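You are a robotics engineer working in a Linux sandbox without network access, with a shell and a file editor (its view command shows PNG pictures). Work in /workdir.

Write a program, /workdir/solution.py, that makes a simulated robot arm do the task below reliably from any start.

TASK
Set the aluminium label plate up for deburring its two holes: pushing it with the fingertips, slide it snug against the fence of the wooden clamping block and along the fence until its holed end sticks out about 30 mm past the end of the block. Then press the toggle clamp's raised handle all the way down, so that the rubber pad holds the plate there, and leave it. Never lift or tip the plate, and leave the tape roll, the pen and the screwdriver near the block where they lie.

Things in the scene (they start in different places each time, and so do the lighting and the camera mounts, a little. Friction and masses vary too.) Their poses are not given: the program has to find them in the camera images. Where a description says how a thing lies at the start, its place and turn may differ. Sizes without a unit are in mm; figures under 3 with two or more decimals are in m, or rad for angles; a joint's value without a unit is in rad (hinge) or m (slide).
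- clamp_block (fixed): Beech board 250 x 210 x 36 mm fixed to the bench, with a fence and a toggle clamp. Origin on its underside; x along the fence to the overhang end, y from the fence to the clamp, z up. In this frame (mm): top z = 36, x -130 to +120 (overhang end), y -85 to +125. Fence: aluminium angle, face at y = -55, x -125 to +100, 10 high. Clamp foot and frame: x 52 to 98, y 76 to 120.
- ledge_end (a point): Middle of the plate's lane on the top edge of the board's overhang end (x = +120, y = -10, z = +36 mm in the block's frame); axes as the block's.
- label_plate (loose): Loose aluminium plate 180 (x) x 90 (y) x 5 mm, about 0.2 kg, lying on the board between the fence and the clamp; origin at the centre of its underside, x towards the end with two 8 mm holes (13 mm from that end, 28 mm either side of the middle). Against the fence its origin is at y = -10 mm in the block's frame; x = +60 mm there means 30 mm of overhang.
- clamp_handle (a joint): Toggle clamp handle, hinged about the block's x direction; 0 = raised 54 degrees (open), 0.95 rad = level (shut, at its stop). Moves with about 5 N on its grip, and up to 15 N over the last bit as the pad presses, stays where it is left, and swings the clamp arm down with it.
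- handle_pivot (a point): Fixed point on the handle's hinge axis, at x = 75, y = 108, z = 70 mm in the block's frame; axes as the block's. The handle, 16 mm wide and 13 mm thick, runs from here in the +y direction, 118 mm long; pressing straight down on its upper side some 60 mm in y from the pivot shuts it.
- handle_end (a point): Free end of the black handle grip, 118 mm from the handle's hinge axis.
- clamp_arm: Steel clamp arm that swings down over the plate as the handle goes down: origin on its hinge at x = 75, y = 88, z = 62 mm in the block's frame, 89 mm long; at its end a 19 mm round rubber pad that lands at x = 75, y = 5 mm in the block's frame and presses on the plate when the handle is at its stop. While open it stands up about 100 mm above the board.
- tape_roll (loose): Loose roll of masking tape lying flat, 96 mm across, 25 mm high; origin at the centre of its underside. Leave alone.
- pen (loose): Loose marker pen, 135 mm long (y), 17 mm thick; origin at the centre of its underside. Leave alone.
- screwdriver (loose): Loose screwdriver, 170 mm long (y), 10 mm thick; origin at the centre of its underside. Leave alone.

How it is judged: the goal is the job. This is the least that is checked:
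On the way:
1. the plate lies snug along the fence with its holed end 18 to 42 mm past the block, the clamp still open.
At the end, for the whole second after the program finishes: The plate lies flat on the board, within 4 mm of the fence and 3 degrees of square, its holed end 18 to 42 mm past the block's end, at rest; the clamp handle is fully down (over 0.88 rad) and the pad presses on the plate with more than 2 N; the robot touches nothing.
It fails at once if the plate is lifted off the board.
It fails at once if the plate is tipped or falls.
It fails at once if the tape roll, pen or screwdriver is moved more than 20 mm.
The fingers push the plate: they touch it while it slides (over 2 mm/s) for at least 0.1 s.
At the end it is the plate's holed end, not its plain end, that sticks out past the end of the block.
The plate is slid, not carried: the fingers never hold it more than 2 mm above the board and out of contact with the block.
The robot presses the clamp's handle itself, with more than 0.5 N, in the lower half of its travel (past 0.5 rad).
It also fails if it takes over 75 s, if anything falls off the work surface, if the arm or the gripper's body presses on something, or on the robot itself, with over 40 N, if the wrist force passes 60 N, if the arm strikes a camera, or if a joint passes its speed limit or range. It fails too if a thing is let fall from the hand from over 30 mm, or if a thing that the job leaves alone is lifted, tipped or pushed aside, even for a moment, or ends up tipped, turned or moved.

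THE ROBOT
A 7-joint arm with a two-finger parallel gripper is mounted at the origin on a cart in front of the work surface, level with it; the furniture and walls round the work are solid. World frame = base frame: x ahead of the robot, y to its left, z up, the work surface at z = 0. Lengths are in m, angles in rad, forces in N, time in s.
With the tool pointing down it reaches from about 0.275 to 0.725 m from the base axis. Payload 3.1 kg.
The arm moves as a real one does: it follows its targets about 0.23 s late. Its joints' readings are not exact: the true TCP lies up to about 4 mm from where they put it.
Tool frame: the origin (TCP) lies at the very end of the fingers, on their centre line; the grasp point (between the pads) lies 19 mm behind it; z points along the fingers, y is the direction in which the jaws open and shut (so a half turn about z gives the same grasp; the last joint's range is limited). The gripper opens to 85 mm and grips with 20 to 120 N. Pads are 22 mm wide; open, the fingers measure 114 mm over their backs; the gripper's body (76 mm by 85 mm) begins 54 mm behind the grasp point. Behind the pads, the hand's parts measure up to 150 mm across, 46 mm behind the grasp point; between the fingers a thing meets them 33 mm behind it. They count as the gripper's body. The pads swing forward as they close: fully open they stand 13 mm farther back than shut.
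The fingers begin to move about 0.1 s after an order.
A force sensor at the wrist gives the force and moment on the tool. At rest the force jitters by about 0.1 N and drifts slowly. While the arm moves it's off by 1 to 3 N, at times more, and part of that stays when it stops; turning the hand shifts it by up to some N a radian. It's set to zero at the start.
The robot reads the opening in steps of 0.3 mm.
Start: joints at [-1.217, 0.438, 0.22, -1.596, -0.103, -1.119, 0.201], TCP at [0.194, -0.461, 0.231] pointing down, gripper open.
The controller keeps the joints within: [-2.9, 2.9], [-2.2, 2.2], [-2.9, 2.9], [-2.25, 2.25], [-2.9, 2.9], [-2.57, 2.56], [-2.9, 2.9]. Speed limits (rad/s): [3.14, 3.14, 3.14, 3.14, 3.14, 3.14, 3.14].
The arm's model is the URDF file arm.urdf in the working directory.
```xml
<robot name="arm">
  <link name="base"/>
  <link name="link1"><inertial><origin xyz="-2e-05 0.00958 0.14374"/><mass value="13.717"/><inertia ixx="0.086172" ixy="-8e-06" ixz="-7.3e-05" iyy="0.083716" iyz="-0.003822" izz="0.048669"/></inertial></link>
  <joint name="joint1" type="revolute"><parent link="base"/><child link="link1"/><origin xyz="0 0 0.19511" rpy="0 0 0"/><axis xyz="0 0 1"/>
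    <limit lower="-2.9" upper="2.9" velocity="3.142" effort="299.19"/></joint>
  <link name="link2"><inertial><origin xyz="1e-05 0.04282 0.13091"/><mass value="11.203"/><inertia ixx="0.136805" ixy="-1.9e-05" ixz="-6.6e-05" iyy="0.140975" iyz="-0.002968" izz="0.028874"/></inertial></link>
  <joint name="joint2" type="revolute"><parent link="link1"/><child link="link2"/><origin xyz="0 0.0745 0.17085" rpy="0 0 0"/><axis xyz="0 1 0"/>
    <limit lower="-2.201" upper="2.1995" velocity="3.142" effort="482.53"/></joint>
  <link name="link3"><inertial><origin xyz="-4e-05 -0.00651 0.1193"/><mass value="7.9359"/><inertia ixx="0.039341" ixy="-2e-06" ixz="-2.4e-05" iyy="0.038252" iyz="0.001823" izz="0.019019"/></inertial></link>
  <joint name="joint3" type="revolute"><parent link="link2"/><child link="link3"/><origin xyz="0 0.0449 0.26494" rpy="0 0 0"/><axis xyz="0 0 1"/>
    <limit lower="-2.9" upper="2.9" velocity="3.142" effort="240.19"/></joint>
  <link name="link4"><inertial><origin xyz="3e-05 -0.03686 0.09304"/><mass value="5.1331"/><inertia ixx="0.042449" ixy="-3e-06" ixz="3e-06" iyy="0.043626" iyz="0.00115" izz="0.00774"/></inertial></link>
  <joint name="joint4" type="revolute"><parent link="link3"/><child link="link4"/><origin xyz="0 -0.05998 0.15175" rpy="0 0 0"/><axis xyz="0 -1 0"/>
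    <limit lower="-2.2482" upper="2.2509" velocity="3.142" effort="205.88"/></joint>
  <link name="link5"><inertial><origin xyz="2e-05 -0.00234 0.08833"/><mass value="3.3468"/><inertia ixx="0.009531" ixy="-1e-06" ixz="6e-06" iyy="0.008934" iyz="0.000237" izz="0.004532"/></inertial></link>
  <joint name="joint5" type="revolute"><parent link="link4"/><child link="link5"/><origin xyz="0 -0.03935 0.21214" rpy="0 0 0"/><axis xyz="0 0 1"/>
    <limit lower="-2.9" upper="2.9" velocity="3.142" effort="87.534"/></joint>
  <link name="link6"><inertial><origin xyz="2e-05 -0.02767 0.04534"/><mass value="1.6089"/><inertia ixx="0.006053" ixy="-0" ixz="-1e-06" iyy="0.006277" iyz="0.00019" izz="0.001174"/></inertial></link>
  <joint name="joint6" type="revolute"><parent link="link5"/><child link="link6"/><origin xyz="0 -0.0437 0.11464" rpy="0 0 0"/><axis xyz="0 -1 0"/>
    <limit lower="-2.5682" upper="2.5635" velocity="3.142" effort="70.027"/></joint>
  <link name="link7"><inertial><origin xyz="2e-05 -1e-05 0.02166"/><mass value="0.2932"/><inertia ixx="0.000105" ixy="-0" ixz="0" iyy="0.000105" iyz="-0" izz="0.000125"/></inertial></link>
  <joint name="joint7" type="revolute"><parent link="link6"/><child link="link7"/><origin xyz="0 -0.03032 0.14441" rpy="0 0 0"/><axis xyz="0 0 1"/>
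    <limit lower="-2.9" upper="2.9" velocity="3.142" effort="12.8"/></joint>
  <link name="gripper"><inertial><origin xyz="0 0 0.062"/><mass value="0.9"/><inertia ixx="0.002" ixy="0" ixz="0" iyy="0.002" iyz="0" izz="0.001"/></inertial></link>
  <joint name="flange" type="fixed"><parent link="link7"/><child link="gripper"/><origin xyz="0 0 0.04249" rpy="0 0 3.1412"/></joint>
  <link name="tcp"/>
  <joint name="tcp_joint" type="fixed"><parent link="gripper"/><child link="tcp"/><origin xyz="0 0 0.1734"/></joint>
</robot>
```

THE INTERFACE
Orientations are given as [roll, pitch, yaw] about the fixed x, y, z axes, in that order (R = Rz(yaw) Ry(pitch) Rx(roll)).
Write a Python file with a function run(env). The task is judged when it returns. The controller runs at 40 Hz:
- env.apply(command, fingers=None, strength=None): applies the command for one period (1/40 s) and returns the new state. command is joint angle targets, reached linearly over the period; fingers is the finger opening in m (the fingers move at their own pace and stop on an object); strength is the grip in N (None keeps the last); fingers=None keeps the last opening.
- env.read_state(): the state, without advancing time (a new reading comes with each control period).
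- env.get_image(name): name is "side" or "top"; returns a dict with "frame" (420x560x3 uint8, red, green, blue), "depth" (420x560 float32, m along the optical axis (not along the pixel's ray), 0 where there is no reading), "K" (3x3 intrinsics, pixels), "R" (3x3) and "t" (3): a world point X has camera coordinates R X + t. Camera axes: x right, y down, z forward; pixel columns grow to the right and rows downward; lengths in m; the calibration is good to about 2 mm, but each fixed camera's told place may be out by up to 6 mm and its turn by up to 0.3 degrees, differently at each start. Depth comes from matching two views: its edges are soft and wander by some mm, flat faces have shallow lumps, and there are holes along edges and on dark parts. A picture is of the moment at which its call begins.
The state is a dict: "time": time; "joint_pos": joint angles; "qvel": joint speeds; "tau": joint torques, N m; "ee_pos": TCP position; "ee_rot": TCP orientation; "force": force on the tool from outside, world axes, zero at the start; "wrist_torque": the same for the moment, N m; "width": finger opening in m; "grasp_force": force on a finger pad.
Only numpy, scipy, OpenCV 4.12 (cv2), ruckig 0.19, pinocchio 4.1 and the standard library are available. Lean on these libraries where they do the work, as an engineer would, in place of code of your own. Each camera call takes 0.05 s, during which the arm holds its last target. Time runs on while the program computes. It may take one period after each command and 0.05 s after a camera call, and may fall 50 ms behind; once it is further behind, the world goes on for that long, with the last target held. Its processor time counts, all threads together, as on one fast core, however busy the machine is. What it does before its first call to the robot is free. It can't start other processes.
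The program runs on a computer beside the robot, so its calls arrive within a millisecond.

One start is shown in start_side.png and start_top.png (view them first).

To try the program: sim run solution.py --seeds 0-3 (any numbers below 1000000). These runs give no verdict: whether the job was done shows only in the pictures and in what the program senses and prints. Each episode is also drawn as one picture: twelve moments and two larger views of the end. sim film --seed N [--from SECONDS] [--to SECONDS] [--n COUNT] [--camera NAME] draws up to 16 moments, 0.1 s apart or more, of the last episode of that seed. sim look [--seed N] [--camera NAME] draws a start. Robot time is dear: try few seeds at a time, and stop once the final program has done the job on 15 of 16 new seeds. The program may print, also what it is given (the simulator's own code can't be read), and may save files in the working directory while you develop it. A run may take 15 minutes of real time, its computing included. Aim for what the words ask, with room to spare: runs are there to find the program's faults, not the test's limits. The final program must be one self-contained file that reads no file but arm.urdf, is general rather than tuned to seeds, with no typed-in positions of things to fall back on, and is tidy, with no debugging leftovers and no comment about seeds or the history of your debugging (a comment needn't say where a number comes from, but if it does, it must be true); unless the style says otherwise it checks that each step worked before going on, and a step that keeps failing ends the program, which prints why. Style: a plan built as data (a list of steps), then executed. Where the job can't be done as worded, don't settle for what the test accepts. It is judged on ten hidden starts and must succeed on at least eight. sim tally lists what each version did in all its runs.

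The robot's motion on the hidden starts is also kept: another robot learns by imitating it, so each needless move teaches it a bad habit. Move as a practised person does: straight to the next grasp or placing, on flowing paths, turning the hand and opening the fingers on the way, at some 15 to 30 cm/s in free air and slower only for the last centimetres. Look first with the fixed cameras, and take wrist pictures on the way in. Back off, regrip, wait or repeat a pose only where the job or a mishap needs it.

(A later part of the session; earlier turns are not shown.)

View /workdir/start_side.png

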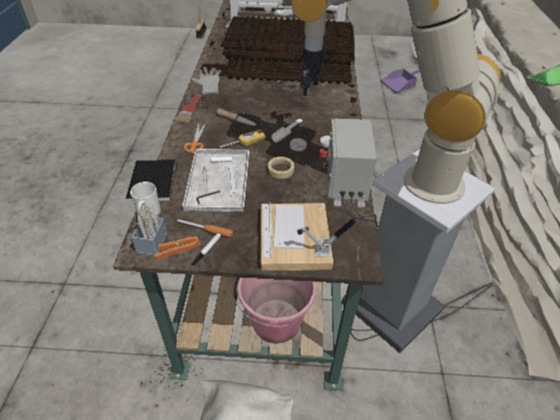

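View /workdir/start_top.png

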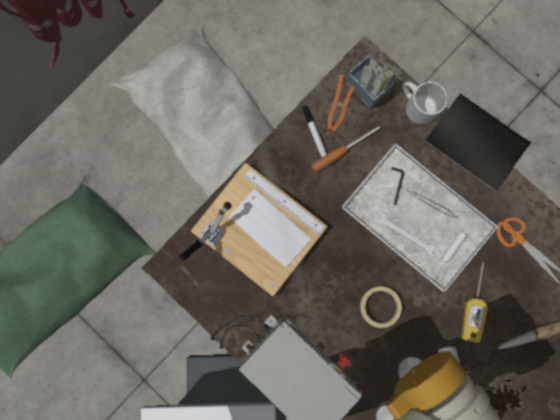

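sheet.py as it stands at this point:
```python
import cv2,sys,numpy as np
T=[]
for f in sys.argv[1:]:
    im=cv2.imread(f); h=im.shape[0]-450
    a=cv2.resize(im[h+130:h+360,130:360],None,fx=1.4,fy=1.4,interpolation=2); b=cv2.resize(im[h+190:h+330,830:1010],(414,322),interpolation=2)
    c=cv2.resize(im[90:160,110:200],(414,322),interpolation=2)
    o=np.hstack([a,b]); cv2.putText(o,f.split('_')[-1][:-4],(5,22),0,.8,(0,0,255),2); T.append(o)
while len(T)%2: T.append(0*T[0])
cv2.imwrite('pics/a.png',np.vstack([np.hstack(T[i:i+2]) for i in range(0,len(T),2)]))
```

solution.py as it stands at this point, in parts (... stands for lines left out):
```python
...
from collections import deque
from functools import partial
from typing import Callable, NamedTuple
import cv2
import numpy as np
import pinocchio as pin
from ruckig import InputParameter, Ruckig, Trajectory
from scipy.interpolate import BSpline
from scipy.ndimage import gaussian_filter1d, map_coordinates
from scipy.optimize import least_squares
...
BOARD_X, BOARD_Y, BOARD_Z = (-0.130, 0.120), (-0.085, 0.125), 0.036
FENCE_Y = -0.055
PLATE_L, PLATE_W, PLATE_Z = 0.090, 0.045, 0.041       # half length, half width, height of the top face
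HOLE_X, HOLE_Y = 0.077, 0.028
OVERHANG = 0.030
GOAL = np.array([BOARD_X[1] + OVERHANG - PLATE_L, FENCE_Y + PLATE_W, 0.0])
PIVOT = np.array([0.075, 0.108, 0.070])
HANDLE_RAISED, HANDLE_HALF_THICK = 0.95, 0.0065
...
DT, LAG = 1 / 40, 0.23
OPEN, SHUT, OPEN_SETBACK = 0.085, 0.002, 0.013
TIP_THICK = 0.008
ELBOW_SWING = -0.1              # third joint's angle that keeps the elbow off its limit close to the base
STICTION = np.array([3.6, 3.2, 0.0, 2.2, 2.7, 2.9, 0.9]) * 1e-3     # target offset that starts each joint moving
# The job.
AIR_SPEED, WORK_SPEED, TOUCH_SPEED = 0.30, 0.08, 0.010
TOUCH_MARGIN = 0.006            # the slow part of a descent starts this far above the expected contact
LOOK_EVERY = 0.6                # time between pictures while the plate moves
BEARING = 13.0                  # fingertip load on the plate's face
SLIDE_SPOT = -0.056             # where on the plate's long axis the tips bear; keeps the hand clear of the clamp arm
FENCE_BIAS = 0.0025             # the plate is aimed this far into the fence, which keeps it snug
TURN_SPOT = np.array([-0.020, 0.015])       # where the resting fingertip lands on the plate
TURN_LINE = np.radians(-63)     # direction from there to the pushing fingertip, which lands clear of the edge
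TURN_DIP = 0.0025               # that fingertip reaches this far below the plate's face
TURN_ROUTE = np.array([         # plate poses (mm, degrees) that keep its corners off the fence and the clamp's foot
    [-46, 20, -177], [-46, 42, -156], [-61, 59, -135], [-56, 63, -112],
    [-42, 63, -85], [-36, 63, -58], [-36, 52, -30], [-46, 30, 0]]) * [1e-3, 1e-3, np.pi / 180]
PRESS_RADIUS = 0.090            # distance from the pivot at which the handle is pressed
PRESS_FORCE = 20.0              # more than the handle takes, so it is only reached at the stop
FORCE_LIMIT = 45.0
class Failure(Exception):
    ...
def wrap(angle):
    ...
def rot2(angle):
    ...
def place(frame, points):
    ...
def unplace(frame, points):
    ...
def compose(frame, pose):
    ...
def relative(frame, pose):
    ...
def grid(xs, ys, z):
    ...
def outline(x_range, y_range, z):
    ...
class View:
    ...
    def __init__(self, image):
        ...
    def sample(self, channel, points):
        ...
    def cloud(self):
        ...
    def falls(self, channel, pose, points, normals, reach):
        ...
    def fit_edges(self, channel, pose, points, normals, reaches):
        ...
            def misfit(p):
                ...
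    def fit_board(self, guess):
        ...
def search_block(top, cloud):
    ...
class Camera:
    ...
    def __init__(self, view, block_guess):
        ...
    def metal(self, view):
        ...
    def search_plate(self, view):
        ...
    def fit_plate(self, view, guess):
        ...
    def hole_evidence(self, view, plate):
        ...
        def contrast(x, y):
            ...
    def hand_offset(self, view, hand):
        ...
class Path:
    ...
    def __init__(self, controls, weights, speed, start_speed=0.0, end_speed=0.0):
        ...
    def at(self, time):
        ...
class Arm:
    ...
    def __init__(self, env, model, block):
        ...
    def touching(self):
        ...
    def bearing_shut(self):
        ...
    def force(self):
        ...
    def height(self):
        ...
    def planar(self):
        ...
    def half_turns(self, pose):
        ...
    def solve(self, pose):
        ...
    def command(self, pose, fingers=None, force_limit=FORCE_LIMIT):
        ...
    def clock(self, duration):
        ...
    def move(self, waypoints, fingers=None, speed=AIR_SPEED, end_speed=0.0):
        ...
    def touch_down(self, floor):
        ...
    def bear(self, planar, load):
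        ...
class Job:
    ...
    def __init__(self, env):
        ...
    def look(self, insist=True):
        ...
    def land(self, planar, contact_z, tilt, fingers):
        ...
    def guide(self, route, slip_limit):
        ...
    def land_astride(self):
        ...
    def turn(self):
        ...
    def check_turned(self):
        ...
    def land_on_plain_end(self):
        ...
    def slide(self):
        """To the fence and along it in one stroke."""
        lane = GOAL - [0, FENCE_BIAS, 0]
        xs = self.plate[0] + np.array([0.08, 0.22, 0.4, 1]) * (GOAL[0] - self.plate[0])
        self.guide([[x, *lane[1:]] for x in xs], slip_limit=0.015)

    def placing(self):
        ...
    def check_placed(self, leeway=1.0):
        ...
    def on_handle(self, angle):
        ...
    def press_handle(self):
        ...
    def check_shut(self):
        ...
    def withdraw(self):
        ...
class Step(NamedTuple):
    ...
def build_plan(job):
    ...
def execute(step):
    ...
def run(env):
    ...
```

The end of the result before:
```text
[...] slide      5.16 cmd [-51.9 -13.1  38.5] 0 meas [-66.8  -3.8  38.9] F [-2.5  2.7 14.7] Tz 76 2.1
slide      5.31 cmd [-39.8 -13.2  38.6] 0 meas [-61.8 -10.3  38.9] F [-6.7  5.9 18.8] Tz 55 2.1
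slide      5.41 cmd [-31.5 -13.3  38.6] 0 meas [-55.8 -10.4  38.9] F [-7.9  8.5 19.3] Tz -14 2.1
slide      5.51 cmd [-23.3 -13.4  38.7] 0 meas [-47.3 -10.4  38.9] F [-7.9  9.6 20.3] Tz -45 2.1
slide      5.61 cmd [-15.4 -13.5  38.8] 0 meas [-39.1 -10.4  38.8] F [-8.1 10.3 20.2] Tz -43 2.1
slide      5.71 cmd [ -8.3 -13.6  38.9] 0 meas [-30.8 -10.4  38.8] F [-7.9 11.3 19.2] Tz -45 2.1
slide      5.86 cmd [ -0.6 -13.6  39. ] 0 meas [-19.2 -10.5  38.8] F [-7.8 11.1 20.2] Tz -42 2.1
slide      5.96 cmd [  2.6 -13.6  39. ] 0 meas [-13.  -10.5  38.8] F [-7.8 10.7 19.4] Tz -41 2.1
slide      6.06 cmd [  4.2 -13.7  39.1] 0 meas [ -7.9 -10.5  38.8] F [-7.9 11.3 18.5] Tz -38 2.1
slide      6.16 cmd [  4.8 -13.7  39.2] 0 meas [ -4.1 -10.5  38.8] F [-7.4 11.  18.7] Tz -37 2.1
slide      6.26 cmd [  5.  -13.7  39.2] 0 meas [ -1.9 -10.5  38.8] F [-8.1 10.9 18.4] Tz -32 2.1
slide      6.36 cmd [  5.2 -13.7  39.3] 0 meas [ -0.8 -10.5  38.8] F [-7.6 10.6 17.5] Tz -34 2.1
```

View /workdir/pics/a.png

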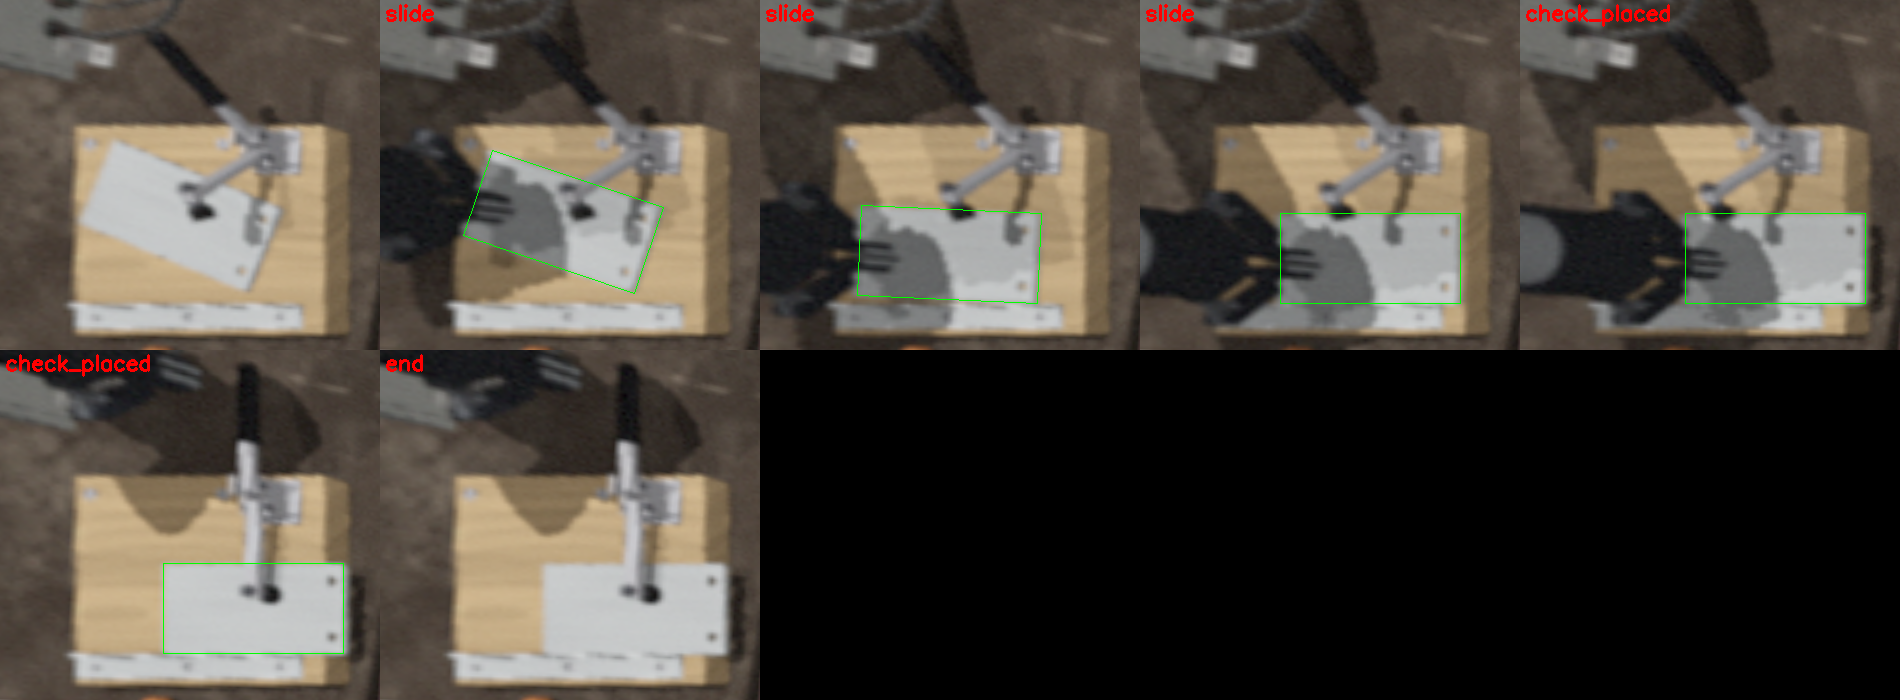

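```bash
cd /workdir; python - <<'E'
s=open('solution.py').read()
def rep(a,b):
    global s
    assert s.count(a)==1,a
    s=s.replace(a,b)
rep("TURN_SPOT =","DRAG_LAG = 0.003                # and this far past its place, as the hand trails its target under the drag\nTURN_SPOT =")
rep('''        lane = GOAL - [0, FENCE_BIAS, 0]
        xs = self.plate[0] + np.array([0.08, 0.22, 0.4, 1]) * (GOAL[0] - self.plate[0])
        self.guide([[x, *lane[1:]] for x in xs], slip_limit=0.015)''','''        aim = GOAL + [DRAG_LAG, -FENCE_BIAS, 0]
        xs = self.plate[0] + np.array([0.08, 0.22, 0.4, 1]) * (aim[0] - self.plate[0])
        self.guide([[x, *aim[1:]] for x in xs], slip_limit=0.015)''')
open('solution.py','w').write(s)
E
sed -n 1,62p solution.py; mkdir -p old; mv pics/film_* old/; for s in 122 133 160 106 117 132 109 184; do sim run solution.py --seeds $s --film | grep -v '^1 run\|printed\|drawn'; done
```

```text
"""Slide the label plate into place on the clamping block and shut the toggle clamp.

Both fixed cameras find the block and the plate. A plate lying holes-backwards is first turned on the board: one
fingertip rests on its face and the other pushes its edge round. The shut fingertips then bear on the plate's plain
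end and push it to the fence and along it. The side camera follows the plate meanwhile, and also shows where the hand
truly is, which aims the last step: pressing the handle down to its stop.

Planar poses are (x, y, yaw); hand poses are (x, y, z, yaw, tilt) in the block's frame. Units: m, rad, N, s.
"""
from collections import deque
from functools import partial
from typing import Callable, NamedTuple

import cv2
import numpy as np
import pinocchio as pin
from ruckig import InputParameter, Ruckig, Trajectory
from scipy.interpolate import BSpline
from scipy.ndimage import gaussian_filter1d, map_coordinates
from scipy.optimize import least_squares

cv2.setNumThreads(1)

# The block and the plate.
BOARD_X, BOARD_Y, BOARD_Z = (-0.130, 0.120), (-0.085, 0.125), 0.036
FENCE_Y = -0.055
PLATE_L, PLATE_W, PLATE_Z = 0.090, 0.045, 0.041       # half length, half width, height of the top face
HOLE_X, HOLE_Y = 0.077, 0.028
OVERHANG = 0.030
GOAL = np.array([BOARD_X[1] + OVERHANG - PLATE_L, FENCE_Y + PLATE_W, 0.0])
PIVOT = np.array([0.075, 0.108, 0.070])
HANDLE_RAISED, HANDLE_HALF_THICK = 0.95, 0.0065

# The robot.
DT, LAG = 1 / 40, 0.23
OPEN, SHUT, OPEN_SETBACK = 0.085, 0.002, 0.013
TIP_THICK = 0.008
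ELBOW_SWING = -0.1              # third joint's angle that keeps the elbow off its limit close to the base
STICTION = np.array([3.6, 3.2, 0.0, 2.2, 2.7, 2.9, 0.9]) * 1e-3     # target offset that starts each joint moving

# The job.
AIR_SPEED, WORK_SPEED, TOUCH_SPEED = 0.30, 0.08, 0.010
TOUCH_MARGIN = 0.006            # the slow part of a descent starts this far above the expected contact
LOOK_EVERY = 0.6                # time between pictures while the plate moves
BEARING = 13.0                  # fingertip load on the plate's face
SLIDE_SPOT = -0.056             # where on the plate's long axis the tips bear; keeps the hand clear of the clamp arm
FENCE_BIAS = 0.0025             # the plate is aimed this far into the fence, which keeps it snug
DRAG_LAG = 0.003                # and this far past its place, as the hand trails its target under the drag
TURN_SPOT = np.array([-0.020, 0.015])       # where the resting fingertip lands on the plate
TURN_LINE = np.radians(-63)     # direction from there to the pushing fingertip, which lands clear of the edge
TURN_DIP = 0.0025               # that fingertip reaches this far below the plate's face
TURN_ROUTE = np.array([         # plate poses (mm, degrees) that keep its corners off the fence and the clamp's foot
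    [-46, 20, -177], [-46, 42, -156], [-61, 59, -135], [-56, 63, -112],
    [-42, 63, -85], [-36, 63, -58], [-36, 52, -30], [-46, 30, 0]]) * [1e-3, 1e-3, np.pi / 180]
PRESS_RADIUS = 0.090            # distance from the pivot at which the handle is pressed
PRESS_FORCE = 20.0              # more than the handle takes, so it is only reached at the stop
FORCE_LIMIT = 45.0


class Failure(Exception):
    """A step did not work; the message says why."""

seed 122: ran (20.26 s, 0.06 s of it while the program computed)
  peaks (forces smoothed over 0.04 s; joint_speed as a share of its limit): {'wrist_N': 27.88, 'joint_speed': 0.4}
    Done: the clamp is shut and the plate overhangs by 31 mm, 0.7 mm off the fence and 0.5 degrees off square.
seed 133: ran (20.08 s, 0.08 s of it while the program computed)
  peaks (forces smoothed over 0.04 s; joint_speed as a share of its limit): {'wrist_N': 30.34, 'joint_speed': 0.43}
    Done: the clamp is shut and the plate overhangs by 30 mm, 0.8 mm off the fence and 0.7 degrees off square.
seed 160: ran (12.75 s, 0.07 s of it while the program computed)
  peaks (forces smoothed over 0.04 s; joint_speed as a share of its limit): {'wrist_N': 28.95, 'joint_speed': 0.25}
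    Done: the clamp is shut and the plate overhangs by 30 mm, 0.9 mm off the fence and 0.3 degrees off square.
seed 106: ran (12.67 s, 0.14 s of it while the program computed)
  peaks (forces smoothed over 0.04 s; joint_speed as a share of its limit): {'wrist_N': 28.19, 'joint_speed': 0.24}
    Done: the clamp is shut and the plate overhangs by 29 mm, 0.5 mm off the fence and 0.0 degrees off square.
seed 117: ran (12.62 s, 0.1 s of it while the program computed)
  peaks (forces smoothed over 0.04 s; joint_speed as a share of its limit): {'wrist_N': 28.02, 'joint_speed': 0.24}
    Done: the clamp is shut and the plate overhangs by 28 mm, 0.1 mm off the fence and -0.5 degrees off square.
seed 132: ran (12.77 s, 0.09 s of it while the program computed)
  peaks (forces smoothed over 0.04 s; joint_speed as a share of its limit): {'wrist_N': 29.82, 'joint_speed': 0.24}
    Done: the clamp is shut and the plate overhangs by 31 mm, 1.5 mm off the fence and 0.4 degrees off square.
seed 109: ran (13.01 s, 0.06 s of it while the program computed)
  peaks (forces smoothed over 0.04 s; joint_speed as a share of its limit): {'wrist_N': 29.14, 'joint_speed': 0.24}
    Done: the clamp is shut and the plate overhangs by 29 mm, 0.5 mm off the fence and 0.1 degrees off square.
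seed 184: ran (12.93 s, 0.21 s of it while the program computed)
  peaks (forces smoothed over 0.04 s; joint_speed as a share of its limit): {'wrist_N': 30.57, 'joint_speed': 0.24}
    Done: the clamp is shut and the plate overhangs by 29 mm, 0.4 mm off the fence and 0.2 degrees off square.
```

```bash
cd /workdir; python sheet.py pics/film_*; cp pics/a.png pics/b.png; mv pics/film_* old/; (sim run solution.py --seeds 173 --film; sim run solution.py --seeds 220 --film; sim run solution.py --seeds 5000-5005 --film) | grep -v '^1 run\|printed\|drawn'; python sheet.py pics/film_*
```

View /workdir/pics/b.png

View /workdir/pics/a.png

```text
seed 173: ran (20.02 s, 0.12 s of it while the program computed)
  peaks (forces smoothed over 0.04 s; joint_speed as a share of its limit): {'wrist_N': 27.31, 'joint_speed': 0.46}
    Done: the clamp is shut and the plate overhangs by 31 mm, 0.8 mm off the fence and 0.0 degrees off square.
seed 220: ran (19.91 s, 0.06 s of it while the program computed)
  peaks (forces smoothed over 0.04 s; joint_speed as a share of its limit): {'wrist_N': 29.81, 'joint_speed': 0.37}
    Done: the clamp is shut and the plate overhangs by 32 mm, 1.0 mm off the fence and 0.2 degrees off square.
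seed 5000: ran (12.87 s, 0.09 s of it while the program computed)
  peaks (forces smoothed over 0.04 s; joint_speed as a share of its limit): {'wrist_N': 29.28, 'joint_speed': 0.24}
    Done: the clamp is shut and the plate overhangs by 28 mm, 0.7 mm off the fence and 0.4 degrees off square.
seed 5001: ran (12.62 s, 0.1 s of it while the program computed)
  peaks (forces smoothed over 0.04 s; joint_speed as a share of its limit): {'wrist_N': 29.33, 'joint_speed': 0.25}
    Done: the clamp is shut and the plate overhangs by 31 mm, 0.5 mm off the fence and -0.2 degrees off square.
seed 5002: ran (12.83 s, 0.08 s of it while the program computed)
  peaks (forces smoothed over 0.04 s; joint_speed as a share of its limit): {'wrist_N': 27.51, 'joint_speed': 0.24}
    Done: the clamp is shut and the plate overhangs by 31 mm, 0.5 mm off the fence and 0.3 degrees off square.
seed 5003: ran (12.87 s, 0.09 s of it while the program computed)
  peaks (forces smoothed over 0.04 s; joint_speed as a share of its limit): {'wrist_N': 27.98, 'joint_speed': 0.24}
    Done: the clamp is shut and the plate overhangs by 30 mm, 0.7 mm off the fence and 0.3 degrees off square.
seed 5004: ran (12.83 s, 0.13 s of it while the program computed)
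  peaks (forces smoothed over 0.04 s; joint_speed as a share of its limit): {'wrist_N': 30.05, 'joint_speed': 0.31}
    Done: the clamp is shut and the plate overhangs by 29 mm, 0.7 mm off the fence and 0.3 degrees off square.
seed 5005: ran (12.69 s, 0.07 s of it while the program computed)
  peaks (forces smoothed over 0.04 s; joint_speed as a share of its limit): {'wrist_N': 27.96, 'joint_speed': 0.24}
    Done: the clamp is shut and the plate overhangs by 27 mm, 0.9 mm off the fence and 0.3 degrees off square.
6 run
```

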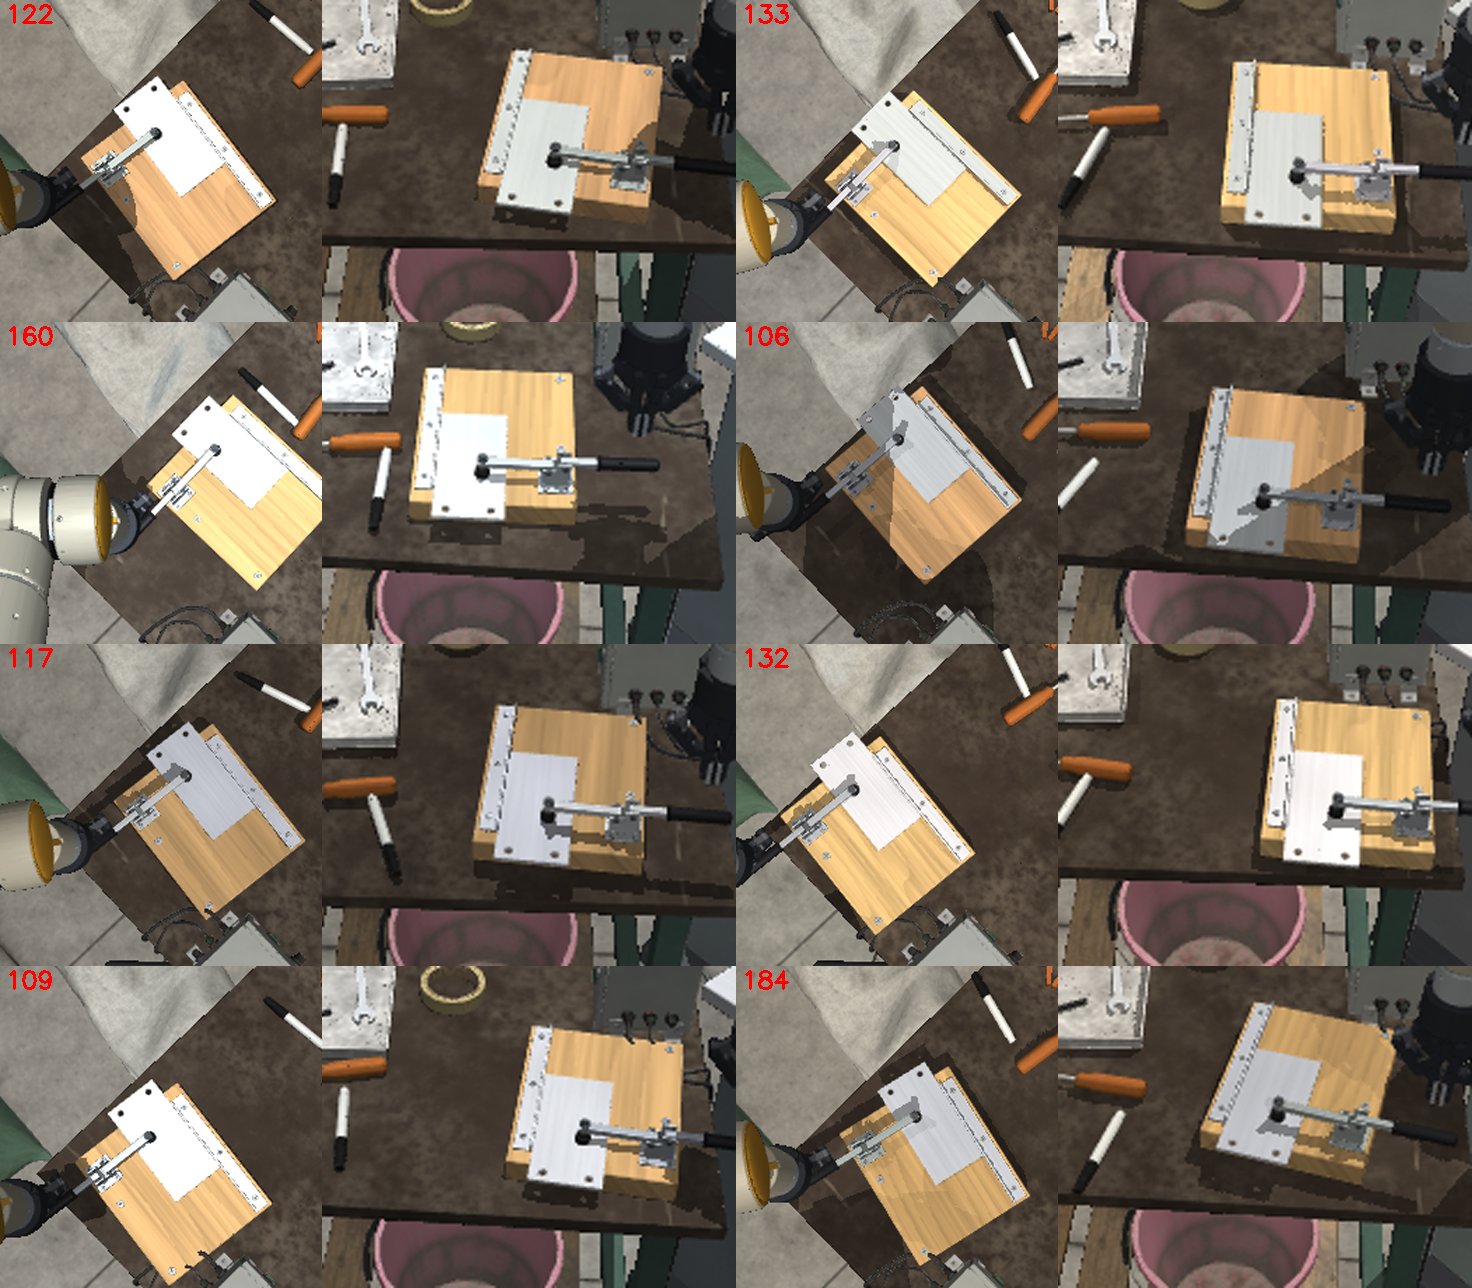

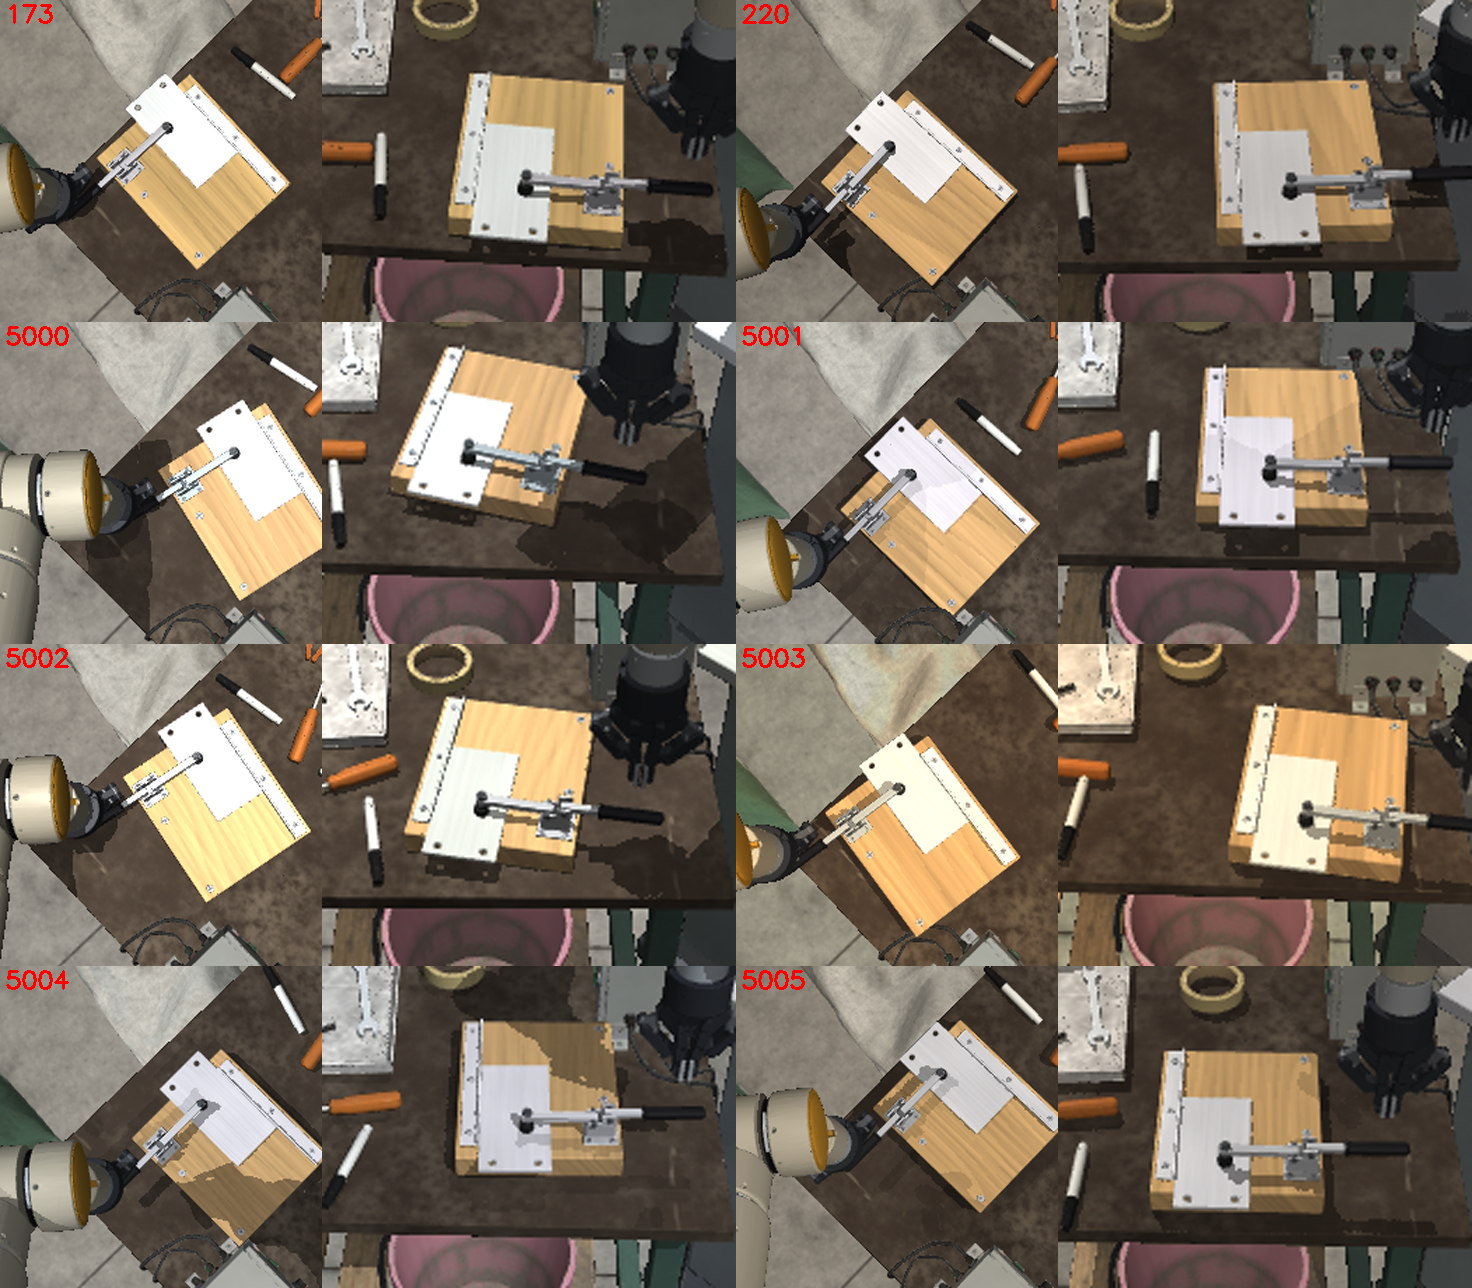

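```bash
cd /workdir; sim tally solution.py | tail -8; mkdir -p dev; mv $(ls *.py | grep -v '^solution.py$') o.txt data stills old dev/; rm -rf __pycache__; ls; grep -n -i 'seed\|pickle\|debug' solution.py; wc -l solution.py
```

```text
version 6, inj2.py: 1 runs, on seeds 7; peak wrist force 27 N, highest fall 0 mm, largest shift of a thing to be left alone 0 mm
version 7, inj1.py: 1 runs, on seeds 2; peak wrist force 29 N, highest fall 0 mm, largest shift of a thing to be left alone 0 mm
version 8, solution.py: 6 runs, on seeds 100-105; peak wrist force 31 N, highest fall 0 mm, largest shift of a thing to be left alone 0 mm
version 9, cap.py: 12 runs, on seeds 126,128,172-173,183,187,203-207,220; peak wrist force 0 N, highest fall 0 mm, largest shift of a thing to be left alone 0 mm
version 10, solution.py: 4 runs, on seeds 126,172,183,207; peak wrist force 29 N, highest fall 0 mm, largest shift of a thing to be left alone 0 mm
version 11, dbg.py: 1 runs, on seeds 172; peak wrist force 29 N, highest fall 0 mm, largest shift of a thing to be left alone 0 mm
version 12, dbg.py: 2 runs, on seeds 126,172; peak wrist force 30 N, highest fall 0 mm, largest shift of a thing to be left alone 0 mm
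version 13, solution.py as it stands: 16 runs, on seeds 106,109,117,122,132-133,160,173,184,220,5000-5005; peak wrist force 31 N, highest fall 0 mm, largest shift of a thing to be left alone 0 mm
arm.urdf
dev
pics
solution.py
start_side.png
start_top.png
603 solution.py
```

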